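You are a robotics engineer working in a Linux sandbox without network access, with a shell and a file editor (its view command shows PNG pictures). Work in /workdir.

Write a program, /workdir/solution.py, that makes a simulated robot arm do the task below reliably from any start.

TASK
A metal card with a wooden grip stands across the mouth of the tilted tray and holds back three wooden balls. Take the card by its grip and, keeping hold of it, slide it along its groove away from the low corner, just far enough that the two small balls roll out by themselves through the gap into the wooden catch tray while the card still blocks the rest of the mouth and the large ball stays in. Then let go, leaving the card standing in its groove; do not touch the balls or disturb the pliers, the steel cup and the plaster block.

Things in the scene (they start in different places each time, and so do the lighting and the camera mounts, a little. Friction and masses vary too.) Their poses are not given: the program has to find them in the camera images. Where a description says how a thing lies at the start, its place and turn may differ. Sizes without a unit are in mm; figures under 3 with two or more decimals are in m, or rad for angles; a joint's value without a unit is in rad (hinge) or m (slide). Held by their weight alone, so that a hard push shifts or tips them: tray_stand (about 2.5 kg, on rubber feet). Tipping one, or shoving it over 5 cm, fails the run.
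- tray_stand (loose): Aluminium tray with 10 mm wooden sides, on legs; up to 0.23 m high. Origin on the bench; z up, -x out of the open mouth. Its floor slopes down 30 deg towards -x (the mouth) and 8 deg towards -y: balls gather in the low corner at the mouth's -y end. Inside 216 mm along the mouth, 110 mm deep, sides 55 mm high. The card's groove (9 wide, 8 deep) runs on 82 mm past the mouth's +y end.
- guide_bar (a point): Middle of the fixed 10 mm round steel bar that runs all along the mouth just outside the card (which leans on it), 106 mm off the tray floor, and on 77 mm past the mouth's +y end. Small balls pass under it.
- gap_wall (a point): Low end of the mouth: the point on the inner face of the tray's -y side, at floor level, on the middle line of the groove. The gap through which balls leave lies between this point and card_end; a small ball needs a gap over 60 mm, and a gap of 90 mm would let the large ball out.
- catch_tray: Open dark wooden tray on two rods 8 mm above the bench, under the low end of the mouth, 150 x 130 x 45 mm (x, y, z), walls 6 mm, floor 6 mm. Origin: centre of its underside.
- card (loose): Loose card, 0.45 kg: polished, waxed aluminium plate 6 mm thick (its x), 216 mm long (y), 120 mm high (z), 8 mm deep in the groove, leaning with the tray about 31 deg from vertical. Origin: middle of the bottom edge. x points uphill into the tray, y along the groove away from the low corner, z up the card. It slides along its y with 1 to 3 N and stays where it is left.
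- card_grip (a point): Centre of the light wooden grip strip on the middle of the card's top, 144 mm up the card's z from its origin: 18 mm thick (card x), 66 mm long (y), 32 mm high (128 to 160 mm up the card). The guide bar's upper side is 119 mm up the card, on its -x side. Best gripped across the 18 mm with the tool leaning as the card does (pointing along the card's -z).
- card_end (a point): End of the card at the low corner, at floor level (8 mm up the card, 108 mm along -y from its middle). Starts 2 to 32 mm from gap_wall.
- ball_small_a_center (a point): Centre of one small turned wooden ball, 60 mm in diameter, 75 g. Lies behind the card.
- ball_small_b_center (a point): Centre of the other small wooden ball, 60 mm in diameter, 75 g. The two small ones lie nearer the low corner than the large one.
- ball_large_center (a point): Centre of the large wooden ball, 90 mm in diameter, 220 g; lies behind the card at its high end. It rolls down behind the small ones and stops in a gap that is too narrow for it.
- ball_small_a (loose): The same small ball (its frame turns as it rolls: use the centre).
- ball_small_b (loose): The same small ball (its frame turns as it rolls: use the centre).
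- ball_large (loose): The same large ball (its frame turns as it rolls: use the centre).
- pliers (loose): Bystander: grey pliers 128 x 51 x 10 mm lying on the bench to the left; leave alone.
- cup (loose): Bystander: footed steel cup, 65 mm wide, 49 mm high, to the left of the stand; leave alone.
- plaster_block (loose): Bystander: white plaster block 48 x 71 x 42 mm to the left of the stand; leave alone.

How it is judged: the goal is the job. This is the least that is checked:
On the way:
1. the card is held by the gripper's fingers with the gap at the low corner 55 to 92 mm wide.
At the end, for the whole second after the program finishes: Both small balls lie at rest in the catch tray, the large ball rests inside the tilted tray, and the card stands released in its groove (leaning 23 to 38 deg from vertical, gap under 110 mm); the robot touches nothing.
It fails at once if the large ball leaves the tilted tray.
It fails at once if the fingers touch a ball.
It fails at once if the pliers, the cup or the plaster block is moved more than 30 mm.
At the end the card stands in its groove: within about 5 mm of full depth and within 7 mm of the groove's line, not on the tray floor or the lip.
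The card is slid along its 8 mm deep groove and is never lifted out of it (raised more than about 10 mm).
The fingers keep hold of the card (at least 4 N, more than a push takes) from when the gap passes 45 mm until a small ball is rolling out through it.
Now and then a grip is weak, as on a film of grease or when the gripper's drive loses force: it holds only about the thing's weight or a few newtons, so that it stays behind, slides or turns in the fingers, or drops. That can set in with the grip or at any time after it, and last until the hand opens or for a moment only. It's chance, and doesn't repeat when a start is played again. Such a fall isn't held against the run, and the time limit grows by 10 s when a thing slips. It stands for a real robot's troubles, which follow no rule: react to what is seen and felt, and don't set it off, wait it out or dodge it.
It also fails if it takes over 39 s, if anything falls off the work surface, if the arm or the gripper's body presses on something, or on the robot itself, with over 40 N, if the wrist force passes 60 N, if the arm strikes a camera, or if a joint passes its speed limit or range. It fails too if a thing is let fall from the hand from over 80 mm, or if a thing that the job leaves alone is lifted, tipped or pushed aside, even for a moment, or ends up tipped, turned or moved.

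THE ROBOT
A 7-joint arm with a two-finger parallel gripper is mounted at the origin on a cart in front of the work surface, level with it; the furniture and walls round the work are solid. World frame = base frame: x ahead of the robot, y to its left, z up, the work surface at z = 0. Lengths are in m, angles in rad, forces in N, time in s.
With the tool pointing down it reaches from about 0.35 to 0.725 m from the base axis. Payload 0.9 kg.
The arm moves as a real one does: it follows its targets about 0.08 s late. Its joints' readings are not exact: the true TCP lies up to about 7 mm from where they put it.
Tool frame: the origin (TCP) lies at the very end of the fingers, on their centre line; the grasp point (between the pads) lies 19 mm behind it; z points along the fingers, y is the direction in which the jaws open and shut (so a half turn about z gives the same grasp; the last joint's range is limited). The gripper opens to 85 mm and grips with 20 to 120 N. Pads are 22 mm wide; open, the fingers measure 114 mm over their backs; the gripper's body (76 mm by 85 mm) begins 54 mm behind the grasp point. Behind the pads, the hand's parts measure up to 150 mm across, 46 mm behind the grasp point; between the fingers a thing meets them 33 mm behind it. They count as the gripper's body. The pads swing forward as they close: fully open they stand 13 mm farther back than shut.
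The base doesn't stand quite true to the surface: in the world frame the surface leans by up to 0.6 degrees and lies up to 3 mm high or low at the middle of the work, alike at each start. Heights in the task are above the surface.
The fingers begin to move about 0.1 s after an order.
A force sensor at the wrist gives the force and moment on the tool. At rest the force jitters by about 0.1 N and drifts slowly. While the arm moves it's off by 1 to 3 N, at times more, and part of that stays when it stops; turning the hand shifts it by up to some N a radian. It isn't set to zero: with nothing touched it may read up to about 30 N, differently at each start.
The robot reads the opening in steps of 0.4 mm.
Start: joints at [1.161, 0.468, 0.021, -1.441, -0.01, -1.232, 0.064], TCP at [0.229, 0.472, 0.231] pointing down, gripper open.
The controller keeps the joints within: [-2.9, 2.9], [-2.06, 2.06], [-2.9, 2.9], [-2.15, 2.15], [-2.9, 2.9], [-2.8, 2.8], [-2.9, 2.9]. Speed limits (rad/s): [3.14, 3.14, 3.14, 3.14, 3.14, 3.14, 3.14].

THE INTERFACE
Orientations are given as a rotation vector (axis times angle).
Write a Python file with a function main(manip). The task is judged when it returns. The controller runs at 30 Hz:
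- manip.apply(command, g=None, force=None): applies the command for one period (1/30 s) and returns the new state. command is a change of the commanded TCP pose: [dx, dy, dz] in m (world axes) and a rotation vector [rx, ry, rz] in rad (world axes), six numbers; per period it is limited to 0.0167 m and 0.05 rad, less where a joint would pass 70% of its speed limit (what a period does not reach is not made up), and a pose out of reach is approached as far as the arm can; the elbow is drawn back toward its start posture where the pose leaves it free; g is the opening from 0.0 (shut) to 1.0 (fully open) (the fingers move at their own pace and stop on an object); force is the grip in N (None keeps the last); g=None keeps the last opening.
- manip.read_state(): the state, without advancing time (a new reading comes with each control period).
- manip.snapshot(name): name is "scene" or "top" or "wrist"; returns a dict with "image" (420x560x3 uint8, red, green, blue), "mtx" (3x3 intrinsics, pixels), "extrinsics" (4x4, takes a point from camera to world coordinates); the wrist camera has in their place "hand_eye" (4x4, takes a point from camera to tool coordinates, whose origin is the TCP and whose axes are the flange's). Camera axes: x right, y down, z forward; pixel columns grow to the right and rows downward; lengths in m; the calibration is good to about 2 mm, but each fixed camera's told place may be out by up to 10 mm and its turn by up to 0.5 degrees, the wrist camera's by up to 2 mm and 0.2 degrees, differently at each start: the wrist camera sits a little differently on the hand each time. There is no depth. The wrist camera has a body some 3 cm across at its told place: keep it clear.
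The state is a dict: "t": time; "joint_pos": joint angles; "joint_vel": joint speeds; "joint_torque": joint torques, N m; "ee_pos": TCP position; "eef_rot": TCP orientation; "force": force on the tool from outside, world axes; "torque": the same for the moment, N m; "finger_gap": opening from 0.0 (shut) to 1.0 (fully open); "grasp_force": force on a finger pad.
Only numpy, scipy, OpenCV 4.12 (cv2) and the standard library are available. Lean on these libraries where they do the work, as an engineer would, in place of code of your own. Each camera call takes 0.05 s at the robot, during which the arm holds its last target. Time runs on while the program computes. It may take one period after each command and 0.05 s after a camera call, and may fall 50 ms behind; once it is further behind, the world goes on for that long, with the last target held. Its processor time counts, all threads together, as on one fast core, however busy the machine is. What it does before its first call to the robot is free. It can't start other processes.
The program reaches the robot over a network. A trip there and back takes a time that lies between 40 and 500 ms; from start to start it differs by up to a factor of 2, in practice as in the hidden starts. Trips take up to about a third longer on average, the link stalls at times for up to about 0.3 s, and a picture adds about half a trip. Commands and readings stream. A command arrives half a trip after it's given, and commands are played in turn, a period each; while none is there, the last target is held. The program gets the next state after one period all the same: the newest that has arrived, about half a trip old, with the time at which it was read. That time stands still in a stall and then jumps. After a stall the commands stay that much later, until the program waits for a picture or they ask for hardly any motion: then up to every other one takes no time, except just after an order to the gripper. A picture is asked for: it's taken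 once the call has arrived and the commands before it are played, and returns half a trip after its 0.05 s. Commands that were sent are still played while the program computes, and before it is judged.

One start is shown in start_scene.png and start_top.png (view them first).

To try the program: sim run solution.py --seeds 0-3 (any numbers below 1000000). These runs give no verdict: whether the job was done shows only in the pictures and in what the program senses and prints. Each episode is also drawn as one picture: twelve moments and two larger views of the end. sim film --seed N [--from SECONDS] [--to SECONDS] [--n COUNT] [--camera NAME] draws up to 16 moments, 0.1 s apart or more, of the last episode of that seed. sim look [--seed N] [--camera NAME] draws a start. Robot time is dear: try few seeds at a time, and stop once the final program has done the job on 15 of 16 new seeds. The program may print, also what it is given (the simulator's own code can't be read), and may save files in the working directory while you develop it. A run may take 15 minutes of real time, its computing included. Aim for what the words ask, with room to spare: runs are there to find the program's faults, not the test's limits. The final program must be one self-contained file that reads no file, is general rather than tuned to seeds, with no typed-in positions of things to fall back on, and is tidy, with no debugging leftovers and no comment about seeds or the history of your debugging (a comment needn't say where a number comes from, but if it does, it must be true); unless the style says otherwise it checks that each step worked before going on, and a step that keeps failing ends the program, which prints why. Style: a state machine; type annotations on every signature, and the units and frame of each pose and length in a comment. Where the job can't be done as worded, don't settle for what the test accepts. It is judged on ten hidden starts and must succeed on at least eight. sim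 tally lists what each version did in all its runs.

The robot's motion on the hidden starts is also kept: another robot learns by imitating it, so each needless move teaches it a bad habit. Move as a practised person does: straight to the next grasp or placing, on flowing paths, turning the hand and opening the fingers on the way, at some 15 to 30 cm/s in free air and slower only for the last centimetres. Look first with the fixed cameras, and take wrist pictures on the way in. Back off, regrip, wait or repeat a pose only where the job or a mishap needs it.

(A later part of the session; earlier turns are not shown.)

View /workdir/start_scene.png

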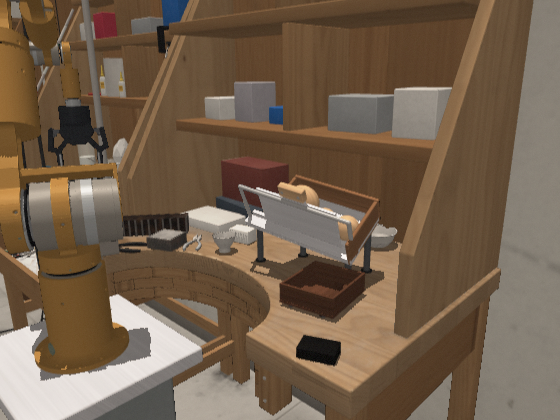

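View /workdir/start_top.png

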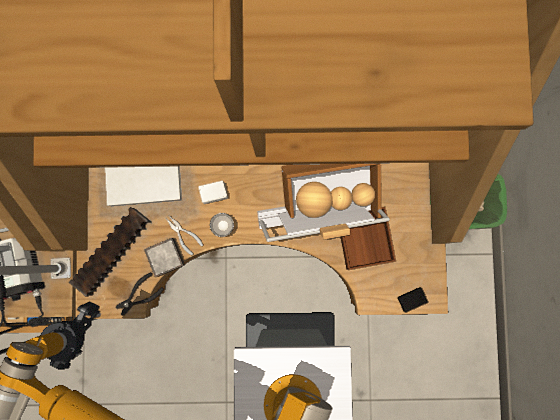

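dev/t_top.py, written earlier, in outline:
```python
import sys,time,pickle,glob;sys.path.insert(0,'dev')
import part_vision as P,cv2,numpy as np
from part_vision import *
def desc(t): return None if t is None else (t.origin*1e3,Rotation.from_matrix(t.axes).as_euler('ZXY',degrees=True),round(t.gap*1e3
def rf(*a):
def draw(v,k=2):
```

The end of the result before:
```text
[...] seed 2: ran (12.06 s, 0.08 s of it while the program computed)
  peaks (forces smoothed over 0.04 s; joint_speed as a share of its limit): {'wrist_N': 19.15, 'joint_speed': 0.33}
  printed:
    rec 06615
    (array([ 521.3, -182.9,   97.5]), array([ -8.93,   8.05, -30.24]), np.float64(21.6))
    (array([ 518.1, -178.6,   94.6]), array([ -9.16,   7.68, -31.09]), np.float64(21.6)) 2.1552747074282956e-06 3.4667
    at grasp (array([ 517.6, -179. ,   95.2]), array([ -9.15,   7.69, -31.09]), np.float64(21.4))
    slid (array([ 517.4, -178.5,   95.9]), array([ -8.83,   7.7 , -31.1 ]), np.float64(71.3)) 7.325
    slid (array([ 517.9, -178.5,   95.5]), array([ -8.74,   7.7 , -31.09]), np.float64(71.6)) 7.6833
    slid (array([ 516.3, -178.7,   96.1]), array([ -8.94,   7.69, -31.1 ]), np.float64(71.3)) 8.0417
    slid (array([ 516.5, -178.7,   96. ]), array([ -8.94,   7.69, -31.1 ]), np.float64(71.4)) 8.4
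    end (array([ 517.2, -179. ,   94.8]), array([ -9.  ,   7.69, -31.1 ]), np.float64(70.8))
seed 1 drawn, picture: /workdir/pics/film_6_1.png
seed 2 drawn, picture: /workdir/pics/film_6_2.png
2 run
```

```bash
cd /workdir; cat > dev/show.py <<'E'
import pickle,sys,cv2,numpy as np
from scipy.spatial.transform import Rotation as Ro
np.set_printoptions(precision=1,suppress=True,linewidth=170,sign=' ',floatmode='fixed')
T=np.array([[0,-1,0],[-1,0,0],[0,0,-1.]])
for key in sys.argv[1:]:
    d=pickle.load(open(f'data/r_{key}.pkl','rb'));L=d['log']
    k=next(i for i,s in enumerate(L) if s['finger_gap']<.4);R=Ro.from_rotvec(L[k]['eef_rot']).as_matrix()@T;C=np.cumsum([s['cmd'][:3] for s in L],0)
    print(key,'q',np.array2string(L[k]['joint_pos'],precision=2),'q4min',min(s['joint_pos'][3] for s in L))
    for i in range(k-14,len(L)-10,2):
        s=L[i];print(i,'%.2f'%s['t'],(C[i]-C[k])@R*1e3,(s['ee_pos']-L[k]['ee_pos'])@R*1e3,'F',(s['force']-L[k]['force'])@R,'M',(s['torque']-L[k]['torque'])@R*100,'%.1f %.1f'%(s['finger_gap']*85,s['grasp_force']),s['g'] and round(s['g']*85))
    I=[w['image'] for w in d['shots']][2:];I+=[I[0]*0]*(-len(I)%4)
    cv2.imwrite(f'pics/r_{key}.png',np.vstack([np.hstack(I[i:i+4]) for i in range(0,len(I),4)])[...,::-1])
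E
python3 dev/show.py 26966 06615
```

View /workdir/pics/r_06615.png

View /workdir/pics/film_6_1.png

```text
26966 q [-0.41  0.31 -0.15 -1.82  0.73 -0.85  0.33] q4min -1.9448528653597377
131 4.93 [-0.0  0.0  0.3] [ 0.8  0.3  7.7] F [-0.5  0.2 -0.1] M [ 2.6 -1.5 -2.0] 45.9 0.0 None
133 5.00 [-0.0  0.0  0.0] [ 0.7  0.2  4.0] F [-0.5 -0.1  0.3] M [ 1.3 -0.1 -2.8] 45.9 0.0 None
135 5.24 [ 0.0  0.0  0.0] [ 1.1  0.1  1.0] F [-0.4  0.4  0.2] M [ 1.5 -0.3 -1.5] 45.9 0.0 46
137 5.31 [ 0.0  0.0  0.0] [ 1.1  0.0  1.1] F [-0.2  0.4  0.3] M [ 2.1 -1.2 -1.7] 45.9 0.0 40
139 5.38 [ 0.0  0.0  0.0] [ 0.7 -0.2  1.0] F [-0.5 -0.0  0.1] M [ 1.4 -0.4 -2.8] 45.9 0.0 34
141 5.44 [ 0.0  0.0  0.0] [ 0.3 -0.2  0.5] F [-0.0  0.1  0.2] M [ 1.8 -0.1 -2.8] 44.1 0.0 29
143 5.51 [ 0.0  0.0  0.0] [ 0.0 -0.0  0.0] F [-0.1  0.1  0.1] M [ 0.6 -1.6 -2.4] 38.3 0.0 23
145 5.56 [ 0.0  0.0  0.0] [ 0.0  0.0  0.0] F [ 0.0  0.0  0.0] M [ 0.0  0.0  0.0] 34.0 0.0 17
147 5.64 [ 0.0  0.0  0.0] [ 0.2 -0.1  0.4] F [-0.2  0.1 -0.1] M [-0.1 -0.8 -1.4] 26.7 0.0 0.0
149 5.71 [ 0.0  0.0  0.0] [-0.4 -0.1  0.8] F [-3.2  0.3  1.7] M [ 6.6 44.8 -0.3] 21.0 1.0 0.0
151 5.77 [-0.0 -0.0 -0.0] [-1.0 -0.1  1.0] F [-7.6  1.0  4.4] M [  18.0  172.1    9.3] 17.3 40.9 0.0
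153 5.84 [-0.1 -0.0  0.0] [-1.3 -0.1  1.0] F [-4.5 -0.6  1.4] M [ -0.6 115.1   8.4] 17.3 39.5 0.0
155 5.91 [-0.1 -0.0  0.0] [-1.2 -0.1  1.0] F [-5.3 -0.7  0.8] M [ -6.5 129.2   7.2] 17.3 39.6 0.0
157 5.97 [-0.2 -0.0  0.0] [-1.1 -0.1  1.0] F [-5.9 -0.9  0.5] M [-11.2 143.2   6.4] 17.3 39.6 0.0
159 6.04 [-0.3 -0.0  0.0] [-0.9 -0.1  1.0] F [-5.9 -1.2  0.1] M [-11.8 150.9   0.7] 17.3 39.5 0.0
161 6.09 [-0.4  0.0  0.0] [-0.8 -0.0  1.0] F [-6.1 -0.9 -0.3] M [ -9.9 155.2  -2.9] 17.3 39.5 None
163 6.17 [-0.4  0.3  0.0] [-0.6  0.1  1.0] F [-6.2 -0.8 -0.5] M [ -8.0 155.4  -4.3] 17.3 39.5 None
165 6.24 [-0.5  1.4  0.0] [-0.4  0.2  1.0] F [-6.0 -0.8 -0.9] M [ -7.7 150.9  -3.5] 17.3 39.5 None
167 6.31 [-0.6  3.7  0.0] [-0.2  0.4  1.1] F [-5.8 -1.2 -1.2] M [-12.1 147.2  -3.5] 17.3 39.4 None
169 6.38 [-0.7  6.9  0.0] [-0.0  0.9  1.1] F [-5.7 -1.4 -1.3] M [-21.2 135.3  -1.2] 17.3 39.3 None
171 6.44 [-0.8 10.7  0.0] [ 0.1  2.5  1.3] F [-4.5 -1.3 -2.8] M [-20.4 113.8  -2.5] 17.3 39.0 None
173 6.51 [-0.8 14.7 -0.0] [-0.1  4.9  1.5] F [-4.0 -1.7 -4.1] M [-27.0  99.7  -4.7] 17.3 39.0 None
175 6.58 [-0.8 18.6 -0.0] [-0.4  8.5  1.7] F [-4.6 -0.6 -3.7] M [-25.3 105.3  -5.5] 17.3 39.0 None
177 6.64 [-0.9 22.5 -0.1] [-0.6 12.8  1.6] F [-4.7 -1.1 -3.8] M [-21.2 109.8  -5.1] 17.3 39.0 None
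179 6.71 [-0.9 26.4 -0.1] [-0.5 17.0  1.6] F [-5.1 -1.4 -2.6] M [-20.5 114.4  -6.8] 17.3 39.0 None
181 6.78 [-1.0 30.3 -0.1] [-0.5 21.1  1.5] F [-5.0 -0.8 -3.2] M [-18.1 114.7  -7.8] 17.3 39.1 None
183 6.84 [-1.0 34.2 -0.1] [-0.4 25.2  1.5] F [-5.2 -0.8 -3.1] M [-18.1 115.0  -5.6] 17.3 39.1 None
185 6.91 [-1.1 38.1 -0.1] [-0.3 29.1  1.5] F [-5.1 -1.2 -2.1] M [-14.7 112.9  -7.6] 17.3 39.2 None
187 6.97 [-1.1 42.0 -0.1] [-0.3 33.1  1.4] F [-4.8 -0.9 -1.3] M [-10.4 109.7  -7.3] 17.3 39.3 None
189 7.03 [-1.2 45.9 -0.1] [-0.3 36.5  1.5] F [-4.3 -1.4 -1.3] M [-11.0 109.0  -8.9] 17.3 39.4 None
191 7.11 [-1.2 49.8 -0.1] [-0.3 40.9  1.5] F [-4.3 -0.7 -0.4] M [ -9.1 107.1  -9.3] 17.3 39.5 None
193 7.17 [-1.3 53.4 -0.1] [-0.2 44.7  1.5] F [-4.6 -1.3 -0.0] M [-12.4 101.5  -8.0] 17.3 39.6 None
195 7.23 [-1.3 56.2 -0.1] [-0.2 48.0  1.5] F [-4.5 -2.3  0.1] M [-14.7 101.0  -7.5] 17.3 39.7 None
197 7.30 [-1.3 57.9 -0.1] [-0.2 51.8  1.5] F [-4.6 -2.4  1.0] M [-13.5  99.3 -10.2] 17.3 39.7 None
199 7.38 [-1.4 58.5 -0.1] [-0.2 55.4  1.6] F [-4.4 -1.6  0.7] M [-22.8 107.8  -2.6] 17.3 39.7 None
201 7.43 [-1.4 58.6 -0.1] [-0.3 57.1  1.6] F [-3.9 -1.9  1.9] M [-30.9 103.3  -5.1] 17.3 40.6 None
203 8.91 [-1.4 58.6 -0.1] [-0.7 58.5  1.5] F [-4.7 -0.3  3.6] M [ -4.0 115.4 -13.8] 17.3 43.3 46
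205 8.97 [-1.4 58.6 -0.1] [-0.6 58.5  1.5] F [-4.9 -0.2  3.8] M [ -4.5 115.8 -15.2] 17.3 43.3 46
207 9.04 [-1.4 58.6 -0.1] [-0.4 58.7  1.4] F [ 0.4  0.1 -0.5] M [ 1.7 -5.4 -0.1] 19.5 0.0 46
209 9.11 [-1.4 58.6 -0.1] [  0.0  59.2   1.1] F [-0.6 -0.2 -0.2] M [ 1.7  1.0 -2.1] 29.3 0.0 46
211 9.17 [-1.4 58.6 -0.1] [  0.2  59.4   0.9] F [-0.5 -0.0  0.3] M [ 1.0 -2.1 -3.4] 37.9 0.0 46
213 9.24 [-1.4 58.6 -0.1] [  0.2  59.4   1.0] F [-0.4  0.2  0.1] M [ 0.8  1.1 -2.1] 45.9 0.0 46
215 9.31 [-1.4 58.6  0.0] [  0.1  59.4   1.0] F [-0.2  0.1  0.2] M [ 0.9 -1.0 -2.1] 45.9 0.0 None
217 9.37 [-1.4 58.6  1.0] [  0.1  59.4   1.0] F [-0.0 -0.1  0.2] M [ 0.5 -1.5 -2.4] 45.9 0.0 None
219 9.43 [-1.4 58.6  3.8] [  0.2  59.5   0.9] F [-0.1  0.1  0.1] M [ 2.2 -0.2 -2.4] 45.9 0.0 None
221 9.51 [-1.4 58.6  9.2] [  0.3  59.4   1.2] F [-0.5 -0.0 -0.1] M [ 0.9 -0.3 -1.3] 45.9 0.0 None
223 9.57 [-1.5 58.6 17.0] [-0.2 59.9  2.9] F [ 0.3  0.4  0.0] M [-0.1 -2.3 -0.2] 45.9 0.0 None
225 9.64 [-1.5 58.6 26.7] [-1.3 61.4  6.4] F [-0.7  0.1 -0.7] M [ 1.8  0.2 -1.6] 45.9 0.0 None
227 9.71 [-1.5 58.6 37.2] [-1.5 61.6 13.2] F [ 0.1  0.5 -0.3] M [ 2.1  0.5 -2.2] 45.9 0.0 None
229 9.78 [-1.5 58.6 47.8] [-1.3 60.7 22.8] F [-0.2 -0.2  0.5] M [ 0.6 -0.4 -2.1] 45.9 0.0 None
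231 9.84 [-1.5 58.6 58.1] [-1.1 60.4 33.3] F [ 0.2 -0.3  0.6] M [-0.2 -1.5 -1.8] 45.9 0.0 None
06615 q [ 0.23  0.21 -0.40 -2.02  0.47 -0.42  1.25] q4min -2.0209003722999217
118 4.62 [-0.0 -0.0  0.3] [-0.1 -0.3  7.4] F [ 0.2 -0.5 -0.2] M [-0.6 -0.4 -0.4] 45.9 0.0 None
120 4.70 [-0.0 -0.0  0.0] [-0.1 -0.4  2.9] F [ 0.2 -0.3  0.1] M [-0.6  0.4 -0.5] 45.9 0.0 None
122 5.08 [ 0.0  0.0  0.0] [ 0.2 -0.2  0.4] F [ 0.0  0.1  0.1] M [-1.4 -0.1  1.0] 45.9 0.0 46
124 5.14 [ 0.0  0.0  0.0] [ 0.2 -0.2  0.4] F [ 0.2  0.0  0.2] M [ 0.4 -0.3  1.8] 45.9 0.0 40
126 5.23 [ 0.0  0.0  0.0] [ 0.1 -0.2  0.2] F [ 0.0 -0.1 -0.0] M [-1.8 -1.2  2.8] 45.9 0.0 34
128 5.30 [ 0.0  0.0  0.0] [ 0.0 -0.0  0.1] F [-0.1  0.1 -0.2] M [-1.7 -1.3  2.6] 44.4 0.0 29
130 5.34 [ 0.0  0.0  0.0] [ 0.0  0.0  0.0] F [ 0.0 -0.1  0.1] M [-1.3  0.1  1.4] 41.2 0.0 23
132 5.42 [ 0.0  0.0  0.0] [ 0.0  0.0  0.0] F [ 0.0  0.0  0.0] M [ 0.0  0.0  0.0] 34.0 0.0 17
134 5.50 [ 0.0  0.0  0.0] [-0.0  0.0 -0.0] F [-0.1 -0.1 -0.0] M [-1.6  0.6 -0.7] 28.2 0.0 0.0
136 5.56 [ 0.0  0.0  0.0] [-0.1  0.0 -0.0] F [ 0.0  0.1  0.2] M [-0.4 -0.7  0.5] 23.1 0.0 0.0
138 5.63 [-0.0  0.0 -0.0] [-0.5 -0.0 -0.1] F [-3.3  0.8 12.6] M [  19.3  124.5   19.1] 17.7 21.6 0.0
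140 5.69 [-0.1 -0.0  0.3] [-0.9  0.0 -0.1] F [-4.2  0.5 18.7] M [   3.6  123.7   23.9] 17.3 39.8 0.0
142 5.76 [-0.1 -0.0  0.7] [-0.9  0.0 -0.1] F [-4.3  0.5 18.7] M [   3.0  121.0   24.0] 17.3 39.9 0.0
144 5.83 [-0.1 -0.0  1.2] [-0.8  0.0 -0.0] F [-4.2  0.3 18.8] M [   3.3  120.5   24.7] 17.3 39.9 0.0
146 5.89 [-0.2 -0.0  1.6] [-0.8  0.0 -0.0] F [-4.0  0.1 18.6] M [ -0.0 114.2  24.8] 17.3 39.8 0.0
148 5.96 [-0.2  0.0  2.0] [-0.9  0.0 -0.0] F [-3.8 -0.2 17.8] M [ -7.5 103.3  28.0] 17.3 39.8 None
150 6.03 [-0.2  0.3  2.4] [-1.0 -0.0 -0.0] F [-3.0  1.2 16.3] M [ 16.2  82.4  30.3] 17.3 39.5 None
152 6.09 [-0.2  1.4  2.7] [-1.0 -0.0 -0.0] F [-3.0 -0.3 10.1] M [-9.7 71.0 29.6] 17.3 38.8 None
154 6.16 [-0.2  3.7  2.8] [-1.1 -0.0  0.1] F [-2.5 -1.3  3.7] M [-26.5  57.6  30.6] 17.3 38.8 None
156 6.22 [-0.2  7.0  2.8] [-1.2  0.3  0.1] F [-1.1 -2.2 -3.1] M [-37.5  11.2  30.4] 17.3 39.0 None
158 6.29 [-0.2 10.9  2.8] [-1.4  1.6  0.5] F [-0.2 -2.3 -4.9] M [-51.9 -16.2  36.4] 17.3 39.1 None
160 6.36 [-0.2 14.8  2.8] [-1.5  4.2  1.1] F [-0.5 -2.2 -4.7] M [-58.8 -23.5  36.4] 17.3 39.1 None
162 6.41 [-0.2 18.8  2.7] [-1.5  6.9  1.5] F [-0.6 -2.6 -4.7] M [-55.8 -14.1  35.3] 17.3 39.1 None
164 6.47 [-0.2 22.7  2.7] [-1.5 11.0  1.8] F [-0.2 -1.6 -4.4] M [-50.0 -12.1  33.2] 17.3 39.1 None
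166 6.57 [-0.2 26.7  2.6] [-1.7 17.0  2.1] F [-0.3 -1.7 -5.0] M [-47.8 -12.4  30.7] 17.3 39.0 None
168 6.62 [-0.2 30.6  2.6] [-1.8 20.1  2.3] F [-0.6 -2.5 -4.8] M [-45.5 -13.2  30.2] 17.3 39.1 None
170 6.69 [-0.2 34.6  2.5] [-1.8 24.6  2.7] F [-0.5 -1.8 -5.2] M [-44.2 -18.2  32.0] 17.3 39.1 None
172 6.76 [-0.2 38.6  2.5] [-2.0 28.6  3.0] F [ 0.4 -1.5 -4.9] M [-41.6 -23.2  30.7] 17.3 39.1 None
174 6.83 [-0.2 42.4  2.4] [-2.1 32.4  3.2] F [ 0.4 -1.6 -4.2] M [-45.5 -22.0  32.5] 17.3 39.1 None
176 6.88 [-0.2 45.7  2.4] [-2.1 35.4  3.2] F [ 0.5 -1.9 -3.6] M [-45.3 -21.3  31.3] 17.3 39.1 None
178 6.95 [-0.2 48.0  2.4] [-2.2 39.8  3.2] F [-0.1 -1.8 -4.3] M [-48.5 -21.1  31.8] 17.3 39.1 None
180 7.03 [-0.2 49.1  2.3] [-2.1 43.9  3.0] F [-0.6 -1.1 -4.3] M [-44.8  -8.3  28.6] 17.3 39.1 None
182 7.09 [-0.2 49.4  2.3] [-2.0 47.0  2.8] F [-1.0 -1.1 -4.2] M [-20.2  23.9  21.1] 17.3 39.7 None
184 8.78 [-0.2 49.4  2.3] [-0.3 49.7  2.3] F [-5.2  2.5 -3.1] M [ 64.7 136.4 -31.9] 17.3 41.2 46
186 8.84 [-0.2 49.4  2.3] [-0.3 49.7  2.2] F [-5.2  2.6 -3.1] M [ 65.6 136.3 -31.3] 17.3 41.2 46
188 8.92 [-0.2 49.4  2.3] [-0.3 49.7  2.3] F [-5.3  2.3 -3.2] M [ 64.9 135.8 -30.5] 17.3 41.2 46
190 8.98 [-0.2 49.4  2.3] [  1.9  49.3   2.5] F [-0.7  0.1 -1.7] M [  7.6  25.0   1.3] 24.2 1.0 46
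192 9.05 [-0.2 49.4  2.3] [  3.7  49.1   2.9] F [ 0.0 -0.3  0.1] M [-0.1 -0.0  2.1] 34.3 0.0 46
194 9.11 [-0.2 49.4  2.3] [  4.4  49.1   3.0] F [-0.1  0.0  0.2] M [-0.6 -2.7  0.4] 43.0 0.0 46
196 9.18 [-0.2 49.4  2.3] [  4.5  49.2   3.0] F [-0.2  0.0 -0.1] M [-1.5  0.7  0.1] 45.9 0.0 None
198 9.25 [-0.2 49.4  2.8] [  4.5  49.2   3.1] F [-0.1 -0.1 -0.1] M [-0.6  0.1  0.4] 45.9 0.0 None
200 9.29 [-0.2 49.4  4.5] [  4.5  49.2   3.0] F [-0.2 -0.1 -0.1] M [-0.8  0.5  2.0] 45.9 0.0 None
202 9.38 [-0.2 49.4  8.6] [  4.6  49.1   3.1] F [-0.2  0.1 -0.0] M [-0.6  0.4  0.4] 45.9 0.0 None
204 9.44 [-0.2 49.4 15.2] [  4.5  48.1   3.3] F [ 0.7 -0.1 -0.4] M [-1.3 -1.9  0.8] 45.9 0.0 None
206 9.51 [-0.2 49.4 24.1] [  3.1  47.4   5.1] F [-0.2 -0.8 -0.8] M [-1.4  2.0  1.3] 45.9 0.0 None
208 9.57 [-0.2 49.4 34.3] [  2.1  47.4   9.8] F [ 0.3 -0.7 -1.3] M [-0.1 -0.1  2.4] 45.9 0.0 None
210 9.62 [-0.2 49.4 44.9] [  1.6  47.4  14.3] F [-0.3 -0.4 -0.8] M [-1.7 -1.7  0.3] 45.9 0.0 None
212 9.62 [-0.2 49.4 55.5] [  1.6  47.4  14.3] F [-0.3 -0.4 -0.8] M [-1.7 -1.7  0.3] 45.9 0.0 None
214 9.78 [-0.2 49.3 65.1] [  1.0  47.2  36.3] F [-0.2 -0.8  1.3] M [-0.8  0.8 -0.1] 45.9 0.0 None
```

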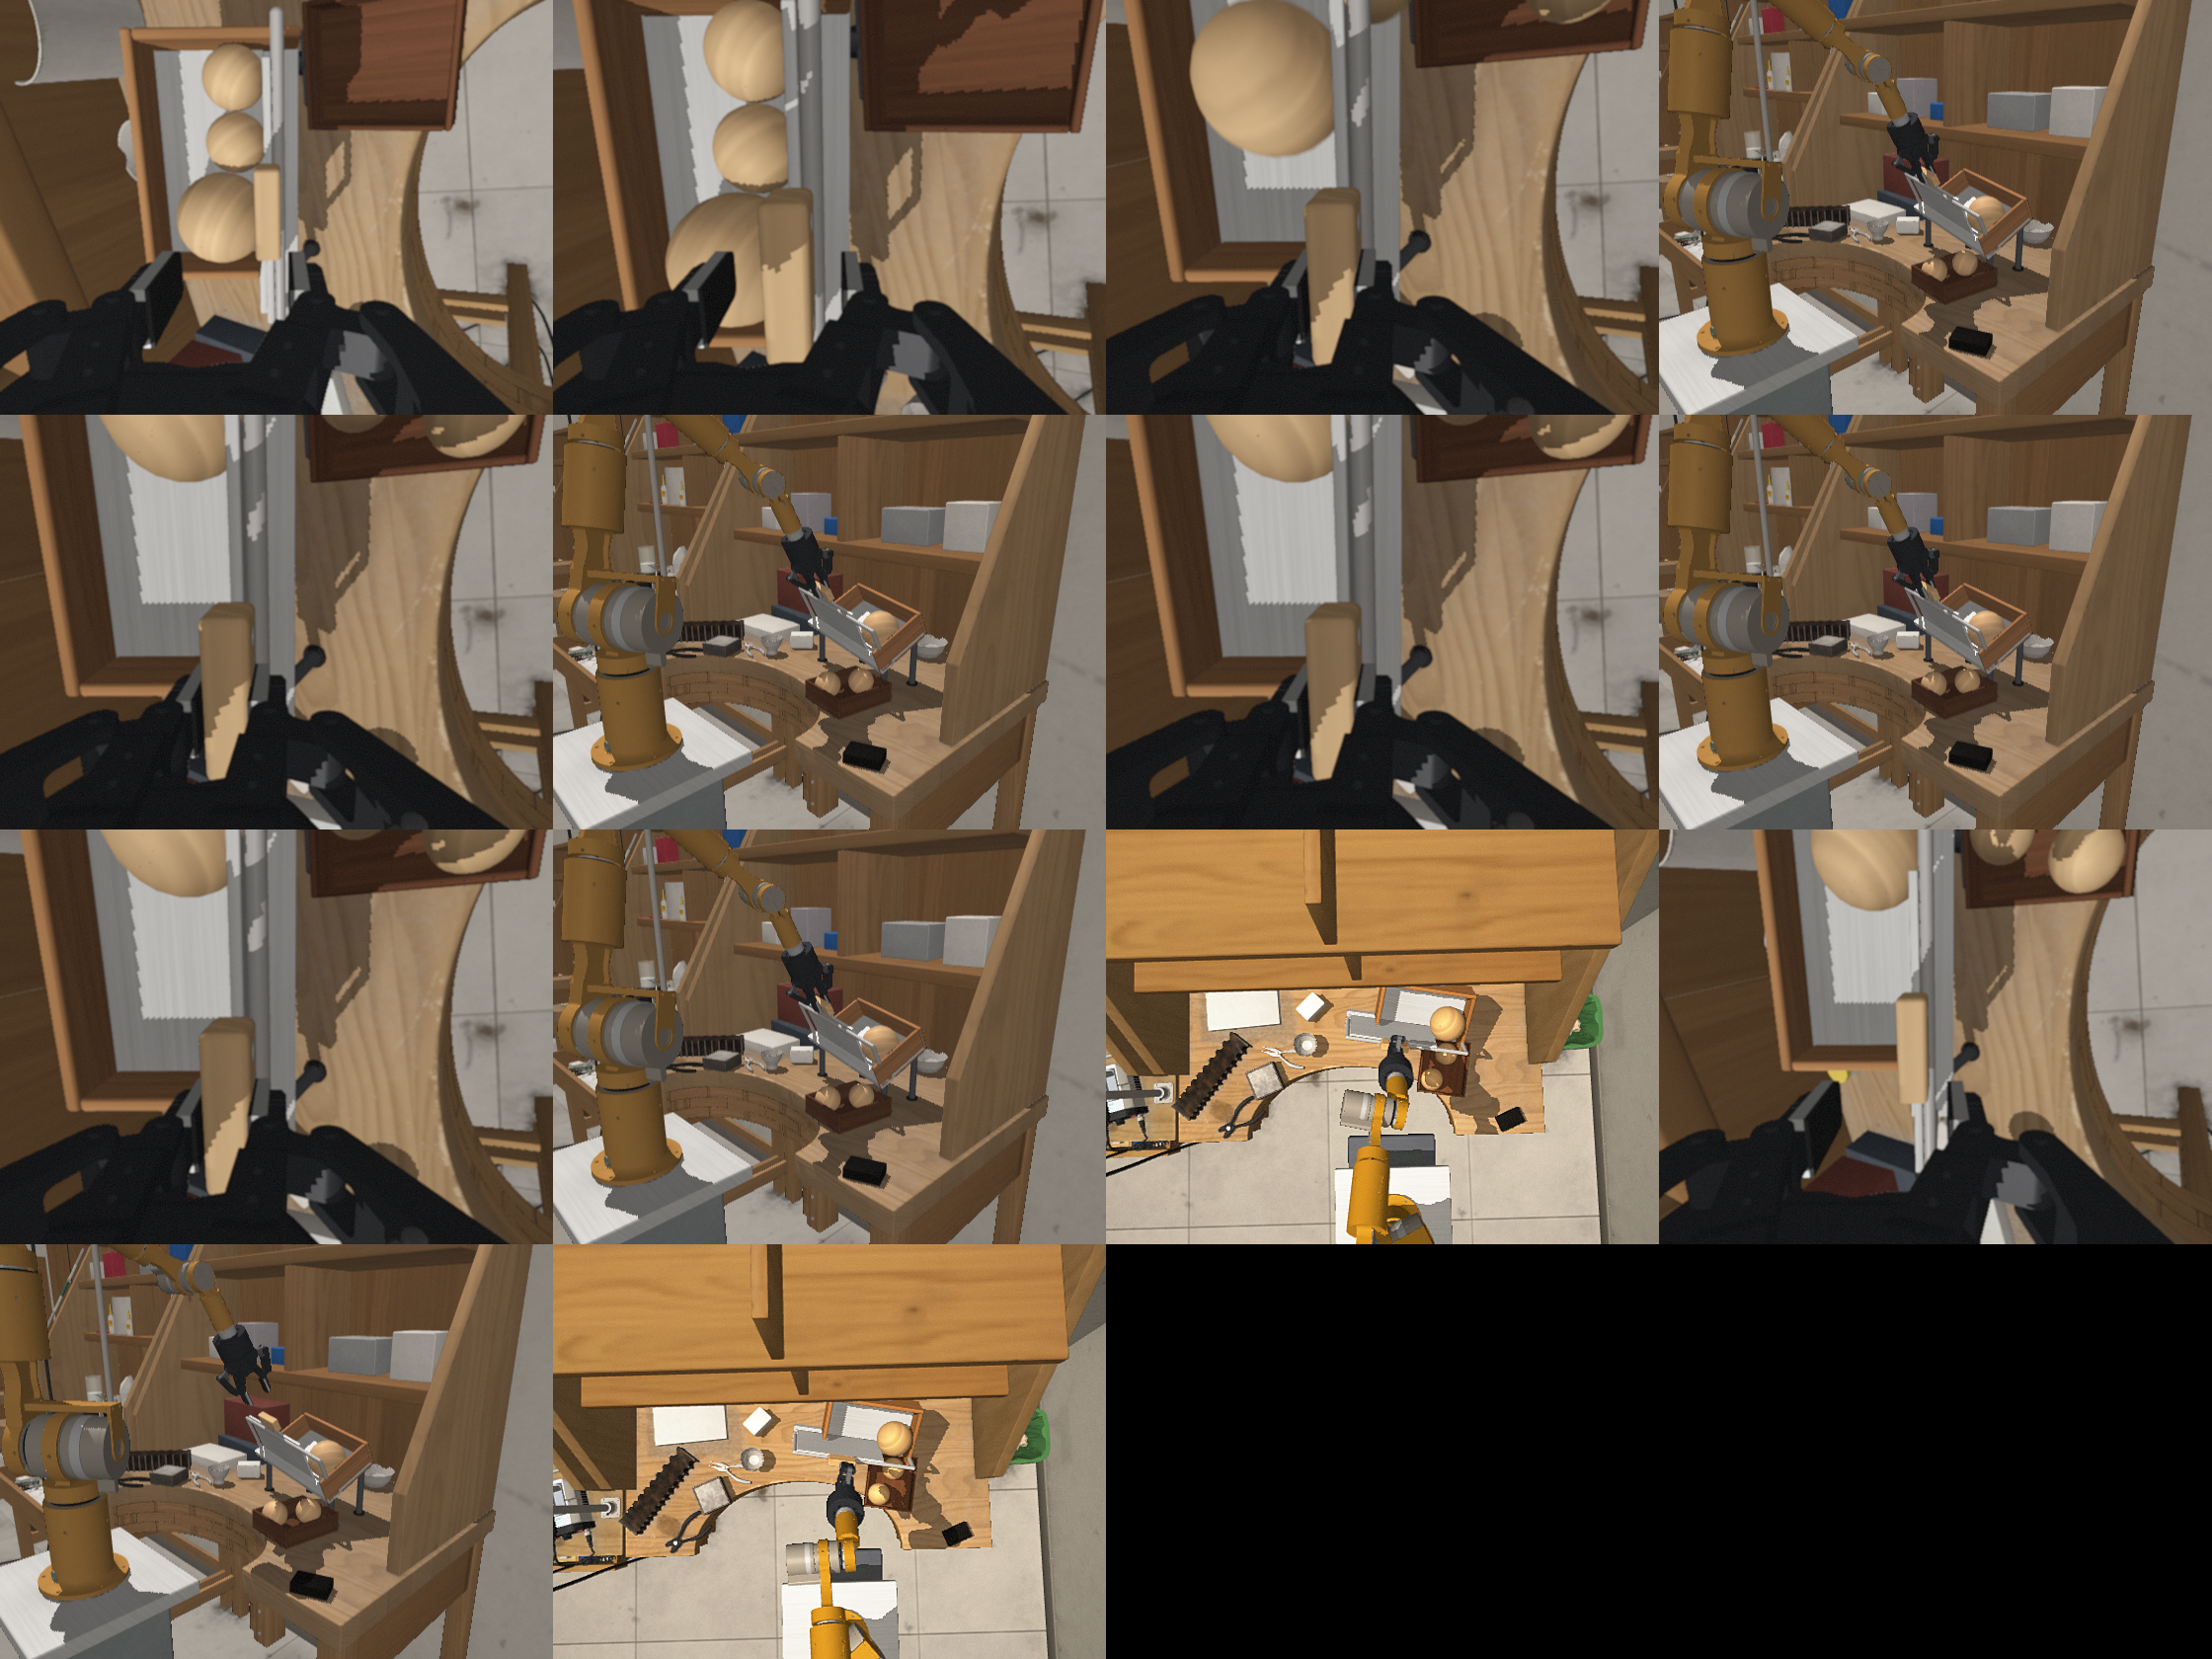

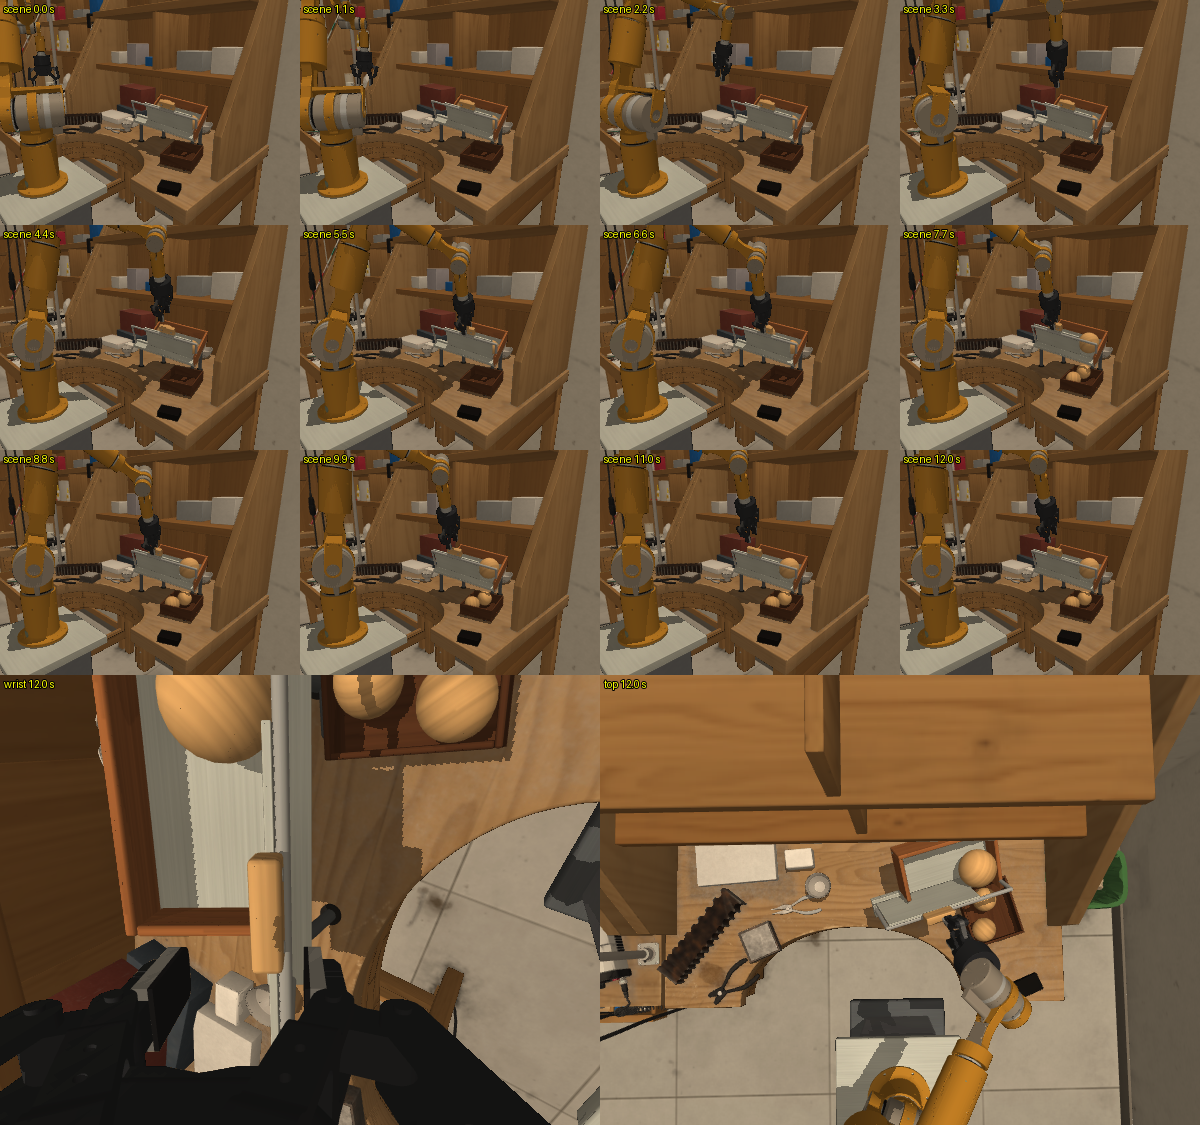

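```bash
cd /workdir; cat > dev/fk.py <<'E'
import pickle,numpy as np,sys;sys.path.insert(0,'dev')
from scipy.spatial.transform import Rotation as Ro
from scipy.optimize import least_squares
np.set_printoptions(precision=3,suppress=True,linewidth=170)
D=[pickle.load(open(f'data/{k}.pkl','rb')) for k in ('p1_0','p1_1','r_26966','r_06615')]
L=sum((d['log'][::5] for d in D),[]);Q=np.array([s['joint_pos'] for s in L]);P=np.array([s['ee_pos'] for s in L])
AX=np.array([[0,0,1],[0,1,0],[0,0,1],[0,-1,0],[0,0,1],[0,-1,0],[0,0,1.]])
def fk(x,Q):
    R=Ro.identity(len(Q));p=0;off=[[x[4],0,x[0]],[0,0,0],[x[5],0,x[1]],[x[6],0,0],[0,0,x[2]],[0,0,0],[0,0,x[3]]]
    for i in range(7):R=R*Ro.from_rotvec(Q[:,i:i+1]*AX[i]);p=p+R.apply(off[i])
    return p
r=least_squares(lambda x:(fk(x,Q)-P).ravel(),[.3,.4,.4,.3,0,0,0]);x=r.x;print(x,abs(r.fun).max())
for o,yaw in (((518,-179),-9),((482,-179),-9),((466,-240),-13),((470,-170),-15),((470,-170),0),((490,-180),15),((500,-180),-15)):
    R=Ro.from_euler('ZXY',[yaw,7.7,-31],degrees=True).as_matrix();out=[]
    for y,z in ((.125,.233),(.125,.123),(.179,.123),(.179,.16),(.179,.2)):
        w=np.r_[o,95]/1e3+R@[0,y,z+x[3]]-[0,0,x[0]];out.append(np.arccos((w@w-x[1]**2-x[2]**2)/2/x[1]/x[2]))
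    print(o,yaw,np.array(out))
for d in D[2:]:
    L=d['log'];C=L[0]['ee_pos']+np.cumsum([s['cmd'][:3] for s in L],0);R=Ro.from_rotvec(L[-1]['eef_rot']).as_matrix()@np.array([[0,-1,0],[-1,0,0],[0,0,-1.]])
    for w in d['shots'][2:]:s=w['state'];print(w['name'],s['t'],((s['ee_pos']-C[w['k']-1])@R*1e3).round(1),s['joint_pos'],s['joint_vel'].round(2))
E
python3 dev/fk.py
```

```text
[ 0.23   0.455  0.385  0.264 -0.055  0.008  0.018] 0.031529257991754184
(518, -179) -9 [2.115 2.161 2.146 2.14  2.123]
(482, -179) -9 [2.178 2.241 2.228 2.216 2.193]
(466, -240) -13 [2.162 2.225 2.222 2.211 2.187]
(470, -170) -15 [2.191 2.251 2.215 2.205 2.183]
(470, -170) 0 [2.2   2.285 2.299 2.28  2.248]
(490, -180) 15 [2.106 2.214 2.279 2.25  2.208]
(500, -180) -15 [2.135 2.181 2.147 2.141 2.124]
wrist 3.7333 [1.6 0.1 0.7] [-0.319  0.191 -0.395 -1.689  0.65  -1.158  0.386] [-0.03 -0.01  0.07 -0.02 -0.    0.01  0.01]
wrist 5.2083 [ 0.6  0.2 -0.1] [-0.394  0.314 -0.171 -1.817  0.734 -0.857  0.321] [-0.02 -0.    0.03 -0.01 -0.    0.01  0.01]
wrist 7.6083 [ 0.5 -0.3  0.5] [-0.362  0.196 -0.063 -1.944  0.676 -0.762  0.454] [-0. -0. -0.  0. -0.  0.  0.]
scene 7.7583 [ 0.3 -0.1  0.5] [-0.362  0.195 -0.063 -1.945  0.676 -0.762  0.455] [-0. -0. -0. -0.  0.  0. -0.]
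wrist 7.9083 [ 0.3 -0.1  0.4] [-0.362  0.196 -0.063 -1.945  0.676 -0.762  0.455] [ 0.  0.  0. -0.  0.  0.  0.]
scene 8.075 [ 0.3 -0.1  0.4] [-0.362  0.195 -0.063 -1.945  0.676 -0.762  0.455] [ 0. -0. -0.  0. -0. -0.  0.]
wrist 8.225 [ 0.3 -0.1  0.4] [-0.362  0.196 -0.063 -1.945  0.676 -0.762  0.455] [ 0.  0. -0. -0.  0. -0.  0.]
scene 8.3833 [ 0.2 -0.1  0.4] [-0.362  0.196 -0.063 -1.945  0.676 -0.762  0.455] [-0.  0.  0. -0. -0. -0.  0.]
wrist 8.5333 [ 0.3 -0.1  0.4] [-0.362  0.196 -0.063 -1.945  0.676 -0.762  0.455] [-0. -0.  0. -0. -0.  0. -0.]
scene 8.6833 [ 0.2 -0.1  0.4] [-0.362  0.196 -0.063 -1.945  0.676 -0.762  0.455] [-0. -0. -0. -0.  0. -0. -0.]
top 8.8417 [ 0.3 -0.1  0.4] [-0.362  0.196 -0.063 -1.945  0.676 -0.762  0.455] [-0. -0. -0.  0.  0. -0.  0.]
wrist 10.3917 [ 0.1  0.4 -0. ] [-0.41   0.068 -0.105 -1.876  0.586 -0.968  0.521] [-0.  0.  0.  0. -0. -0.  0.]
scene 10.5333 [0.2 0.4 0. ] [-0.41   0.068 -0.105 -1.875  0.586 -0.969  0.522] [-0.  0. -0.  0. -0. -0. -0.]
top 10.7083 [0.3 0.4 0.1] [-0.41   0.068 -0.105 -1.875  0.586 -0.969  0.522] [ 0. -0. -0.  0.  0. -0.  0.]
wrist 3.4667 [ 1.1 -0.7  0.8] [ 0.403 -0.036 -0.53  -1.937  0.139 -0.704  1.556] [-0.02 -0.    0.04 -0.01 -0.01  0.01  0.01]
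wrist 5.05 [ 0.2 -0.2  0.3] [ 0.228  0.207 -0.399 -2.02   0.466 -0.417  1.25 ] [ 0. -0. -0. -0.  0.  0. -0.]
wrist 7.325 [-1.4  0.5 -0.1] [ 0.468  0.219 -0.489 -2.011  0.325 -0.397  1.522] [ 0.    0.   -0.    0.01 -0.    0.    0.  ]
scene 7.5083 [-1.   0.5 -0.2] [ 0.468  0.219 -0.489 -2.011  0.325 -0.397  1.522] [ 0.  0. -0.  0. -0. -0.  0.]
wrist 7.6833 [-0.9  0.6 -0.2] [ 0.468  0.22  -0.489 -2.01   0.325 -0.397  1.522] [ 0.  0.  0. -0. -0.  0. -0.]
scene 7.8583 [-0.7  0.4 -0.2] [ 0.468  0.22  -0.49  -2.01   0.325 -0.397  1.522] [-0.  0. -0. -0.  0.  0.  0.]
wrist 8.0417 [-0.6  0.4 -0.1] [ 0.468  0.22  -0.49  -2.01   0.324 -0.397  1.522] [ 0.    0.    0.   -0.   -0.   -0.   -0.01]
scene 8.2167 [-0.6  0.4 -0.1] [ 0.468  0.22  -0.49  -2.01   0.324 -0.397  1.522] [-0.   -0.    0.    0.    0.    0.01  0.  ]
wrist 8.4 [-0.5  0.4 -0.1] [ 0.468  0.22  -0.49  -2.01   0.324 -0.396  1.521] [ 0. -0.  0.  0. -0. -0.  0.]
scene 8.5667 [-0.2  0.4 -0.1] [ 0.468  0.22  -0.49  -2.01   0.324 -0.396  1.521] [-0. -0.  0.  0. -0. -0. -0.]
top 8.7417 [-0.1  0.3 -0. ] [ 0.468  0.22  -0.49  -2.01   0.324 -0.396  1.521] [-0.  0.  0. -0. -0.  0.  0.]
wrist 10.3583 [ 0.7 -1.  -0.1] [ 0.711  0.025 -0.64  -1.994  0.005 -0.57   1.843] [-0.    0.    0.   -0.   -0.   -0.01  0.01]
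scene 10.5333 [ 0.4 -1.1 -0.1] [ 0.711  0.025 -0.64  -1.994  0.005 -0.571  1.843] [-0.  0.  0. -0.  0. -0.  0.]
top 10.7167 [ 0.3 -1.1 -0.1] [ 0.711  0.025 -0.64  -1.994  0.005 -0.571  1.843] [ 0. -0. -0. -0.  0. -0. -0.]
```

```bash
cd /workdir; cat > dev/fk.py <<'E'
import pickle,numpy as np,itertools
from scipy.spatial.transform import Rotation as Ro
np.set_printoptions(precision=3,suppress=True,linewidth=170)
D=[pickle.load(open(f'data/{k}.pkl','rb')) for k in ('p1_0','p1_1','r_26966','r_06615')]
L=sum((d['log'][::5] for d in D),[]);Q=np.array([s['joint_pos'] for s in L]);P=np.array([s['ee_pos'] for s in L]);RR=Ro.from_rotvec([s['eef_rot'] for s in L])
best=[]
for sg in itertools.product((1,-1),repeat=3):
    AX=np.array([[0,0,1],[0,1,0],[0,0,sg[0]],[0,-1,0],[0,0,sg[1]],[0,-1,0],[0,0,sg[2]]],float)
    R=Ro.identity(len(Q));A=[]
    for i in range(7):R=R*Ro.from_rotvec(Q[:,i:i+1]*AX[i]);A.append(R.as_matrix())
    E=R.inv()*RR;A=np.concatenate(A,2).reshape(-1,21);x=np.linalg.lstsq(A,P.ravel(),rcond=1e-6)[0]
    print(sg,(E*E.mean().inv()).magnitude().max(),abs(A@x-P.ravel()).max());best.append((abs(A@x-P.ravel()).max(),x.reshape(7,3),E.mean().as_rotvec()))
print(*min(best,key=lambda b:b[0]),sep='\n')
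E
python3 dev/fk.py
```

```text
(1, 1, 1) 1.4878948403452753e-15 9.43689570931383e-16
(1, 1, -1) 3.0148627604470746 6.106226635438361e-16
(1, -1, 1) 1.2455843137900875 0.03970459582166597
(1, -1, -1) 3.0599688333744166 0.04032462783608798
(-1, 1, 1) 0.95626152881053 0.08007583032090732
(-1, 1, -1) 3.0888977926882255 0.08981241496731968
(-1, -1, 1) 1.056377211517953 0.08023194591184063
(-1, -1, -1) 3.0991163677337594 0.08814949803308908
6.106226635438361e-16
[[ 0.     0.035  0.255]
 [-0.     0.035  0.22 ]
 [ 0.    -0.028  0.22 ]
 [-0.    -0.028  0.172]
 [ 0.    -0.022  0.172]
 [ 0.    -0.022  0.151]
 [ 0.     0.     0.151]]
[-0.    0.   -1.81]
```

```bash
cd /workdir; mkdir -p data/top; for s in $(seq 0 59); do f=$(sim look --seed $s --camera top | awk '{print $2}'); mv $f data/top/$s.png; done
cat > dev/range.py <<'E'
import sys;sys.path.insert(0,'dev')
from t_top import *
Ro=Rotation
np.set_printoptions(precision=2)
AX=np.array([[0,0,1],[0,1,0],[0,0,1],[0,-1,0],[0,0,1],[0,-1,0],[0,0,1.]])
OF=np.array([[0,.035,.255],[0,.035,.22],[0,-.028,.22],[0,-.028,.172],[0,-.022,.172],[0,-.022,.151],[0,0,.151]])
d=pickle.load(open('data/p1_0.pkl','rb'));ref=d['top']['image'];tpl=ref[282:322,392:452]
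rows=[]
for s in range(60):
    I=cv2.imread(f'data/top/{s}.png')[...,::-1].copy()
    m=cv2.matchTemplate(I[240:370,350:500],tpl,cv2.TM_CCOEFF_NORMED);u,v=cv2.minMaxLoc(m)[3]
    K=d['top']['mtx'].copy();K[0,2]+=u+350-392;K[1,2]+=v+240-282
    t=locate_from_top(View(dict(image=I,mtx=K),d['top']['extrinsics']))
    w=min(np.linalg.norm(t.to_world([0,y,.123+.302])-[0,0,.255]) for y in (.12,.18)) if t else 0
    rows.append((round(w,3),s,desc(t),M[0][1].mean().round(2)))
for r in sorted(rows):print(*r)
E
OMP_NUM_THREADS=1 python3 dev/range.py | sed 's/array//g;s/np.float64//g'
```

```text
0 20 None 0.18
0 25 None 0.08
0.358 54 (([ 487.22, -183.71,   81.39]), ([ -3.04,   7.99, -30.05]), (19.7)) 0.69
0.36 18 (([ 469.79, -222.89,   88.5 ]), ([ -6.15,   7.94, -29.98]), (4.7)) 0.73
0.367 56 (([ 490.28, -232.96,   86.61]), ([  4.99,   8.05, -30.32]), (14.4)) 0.71
0.368 16 (([ 497.03, -208.14,   83.59]), ([ -1.06,   7.98, -30.03]), (0.9)) 0.77
0.375 48 (([ 493.67, -245.8 ,   82.35]), ([ 10.37,   8.06, -30.04]), (24.4)) 0.64
0.381 22 (([ 500.74, -259.97,   85.67]), ([  7.15,   7.94, -30.72]), (29.7)) 0.66
0.383 2 (([ 512.91, -180.34,   81.82]), ([ -7.3 ,   7.86, -30.01]), (22.5)) 0.74
0.384 8 (([ 526.28, -183.1 ,   88.64]), ([ 12.97,   8.07, -29.7 ]), (10.6)) 0.74
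0.391 9 (([ 520.67, -218.03,   94.21]), ([ 10.73,   7.98, -30.  ]), (27.2)) 0.65
0.391 19 (([ 532.6 , -148.24,   74.89]), ([ -8.77,   7.08, -30.04]), (21.9)) 0.65
0.394 26 (([ 501.89, -257.62,   96.32]), ([  9.71,   7.94, -29.92]), (17.7)) 0.66
0.394 57 (([ 503.25, -249.1 ,   99.7 ]), ([ -1.48,   7.76, -29.89]), (4.6)) 0.76
0.395 4 (([ 517.56, -230.5 ,   97.81]), ([  4.3 ,   7.93, -29.93]), (20.5)) 0.77
0.395 12 (([ 517.43, -197.85,   90.42]), ([ -7.88,   7.94, -30.15]), (7.2)) 0.66
0.396 42 (([ 503.84, -258.2 ,   99.99]), ([  7.69,   7.39, -29.56]), (30.6)) 0.62
0.396 50 (([ 524.48, -237.97,   81.28]), ([ -4.21,   8.03, -30.5 ]), (26.9)) 0.75
0.398 39 (([ 542.62, -165.61,   82.06]), ([ -1.72,   7.05, -30.01]), (23.5)) 0.66
0.398 58 (([ 522.43, -241.49,   92.02]), ([  2.95,   8.  , -30.19]), (7.1)) 0.64
0.401 43 (([ 525.08, -261.03,   79.59]), ([  2.14,   8.  , -30.  ]), (2.4)) 0.76
0.403 23 (([ 541.26, -176.23,   73.59]), ([ -9.79,   7.61, -30.15]), (26.5)) 0.66
0.403 59 (([558.6 , -72.68,  79.89]), ([  0.48,   8.  , -29.93]), (3.7)) 0.54
0.404 6 (([ 544.13, -203.22,   82.24]), ([ -1.48,   7.41, -30.02]), (19.5)) 0.68
0.406 32 (([ 521.17, -273.87,   83.98]), ([ -1.79,   7.93, -30.06]), (29.0)) 0.72
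0.406 35 (([ 536.06, -268.4 ,   95.42]), ([ 16.75,   7.13, -33.15]), (-1.9)) 0.71
0.407 27 (([ 578.18, -147.69,   71.61]), ([ 11.24,   7.93, -30.01]), (9.8)) 0.61
0.407 30 (([ 561.15, -187.45,   81.88]), ([ 13.06,   7.98, -29.93]), (16.8)) 0.69
0.408 5 (([ 511.57, -295.65,   76.22]), ([ -6.34,   7.85, -29.63]), (13.9)) 0.69
0.409 21 (([ 533.84, -267.83,   73.48]), ([ -5.01,   7.47, -30.16]), (27.6)) 0.7
0.41 13 (([ 545.81, -182.7 ,   95.13]), ([ -2.89,   6.92, -30.08]), (28.0)) 0.65
0.41 53 (([ 549.73, -208.08,   96.6 ]), ([ 15.19,   7.  , -29.7 ]), (19.9)) 0.7
0.412 0 (([ 510.92, -266.48,   96.54]), ([-11.26,   8.03, -30.12]), (27.5)) 0.77
0.413 51 (([ 571.94, -151.79,   95.73]), ([ 16.9 ,   7.95, -30.07]), (2.5)) 0.64
0.414 46 (([ 544.32, -214.11,   96.69]), ([  7.47,   8.05, -29.29]), (5.3)) 0.76
0.417 33 (([ 524.1 , -292.5 ,   93.54]), ([ -3.39,   7.17, -30.16]), (11.3)) 0.73
0.417 44 (([ 542.22, -231.21,   95.67]), ([ 17.97,   8.01, -30.08]), (24.7)) 0.67
0.418 11 (([ 524.64, -235.49,   97.13]), ([-11.28,   7.28, -29.81]), (27.7)) 0.76
0.42 3 (([ 530.35, -277.12,   92.2 ]), ([ 10.82,   7.88, -30.06]), (25.2)) 0.72
0.42 29 (([ 519.63, -306.46,   91.3 ]), ([ -3.64,   7.67, -30.12]), (0.5)) 0.72
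0.42 37 (([ 525.08, -299.56,   90.53]), ([  8.5 ,   7.95, -30.67]), (12.1)) 0.72
0.421 34 (([ 556.04, -236.37,   91.95]), ([  9.53,   7.56, -30.02]), (24.5)) 0.61
0.422 38 (([ 568.33, -147.97,   96.86]), ([  2.11,   7.13, -29.7 ]), (17.2)) 0.62
0.422 40 (([ 508.44, -287.94,  108.54]), ([-11.11,   6.91, -29.9 ]), (27.9)) 0.74
0.423 15 (([ 549.01, -165.41,   95.99]), ([-10.04,   6.98, -29.59]), (5.0)) 0.61
0.423 28 (([ 552.89, -150.39,   94.77]), ([ -9.53,   7.25, -29.64]), (9.0)) 0.59
0.424 49 (([ 561.49, -217.61,   94.89]), ([ 15.37,   7.97, -29.99]), (13.1)) 0.67
0.425 52 (([ 545.3 , -236.38,   79.21]), ([-11.08,   7.77, -30.04]), (29.5)) 0.61
0.428 55 (([ 547.85, -251.57,   94.35]), ([  7.12,   8.14, -29.37]), (21.2)) 0.72
0.429 1 (([ 561.09, -222.7 ,   98.51]), ([ 17.8 ,   7.96, -30.06]), (12.2)) 0.67
0.431 47 (([ 537.34, -269.85,  101.17]), ([ -6.8 ,   6.9 , -29.74]), (9.7)) 0.66
0.436 7 (([ 583.02, -209.97,   95.57]), ([  9.16,   7.96, -30.2 ]), (24.7)) 0.55
0.437 45 (([ 563.18, -256.19,   94.96]), ([  3.87,   7.92, -29.91]), (4.1)) 0.55
0.438 24 (([ 540.19, -306.43,   96.7 ]), ([  3.57,   7.69, -30.  ]), (16.3)) 0.69
0.438 41 (([ 555.33, -259.35,   96.25]), ([ 14.38,   7.97, -29.59]), (9.5)) 0.71
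0.44 36 (([ 545.92, -296.17,   95.63]), ([  0.76,   7.43, -29.48]), (14.9)) 0.71
0.443 10 (([ 561.39, -294.71,   73.12]), ([ -5.56,   7.98, -30.04]), (4.6)) 0.5
0.444 17 (([ 566.62, -264.9 ,   96.09]), ([  0.51,   7.64, -29.9 ]), (11.3)) 0.54
0.445 14 (([ 556.7 , -251.71,  109.4 ]), ([ 15.48,   7.92, -29.45]), (16.6)) 0.72
0.462 31 (([ 576.22, -313.88,   73.94]), ([  2.19,   8.04, -29.47]), (0.3)) 0.53
```

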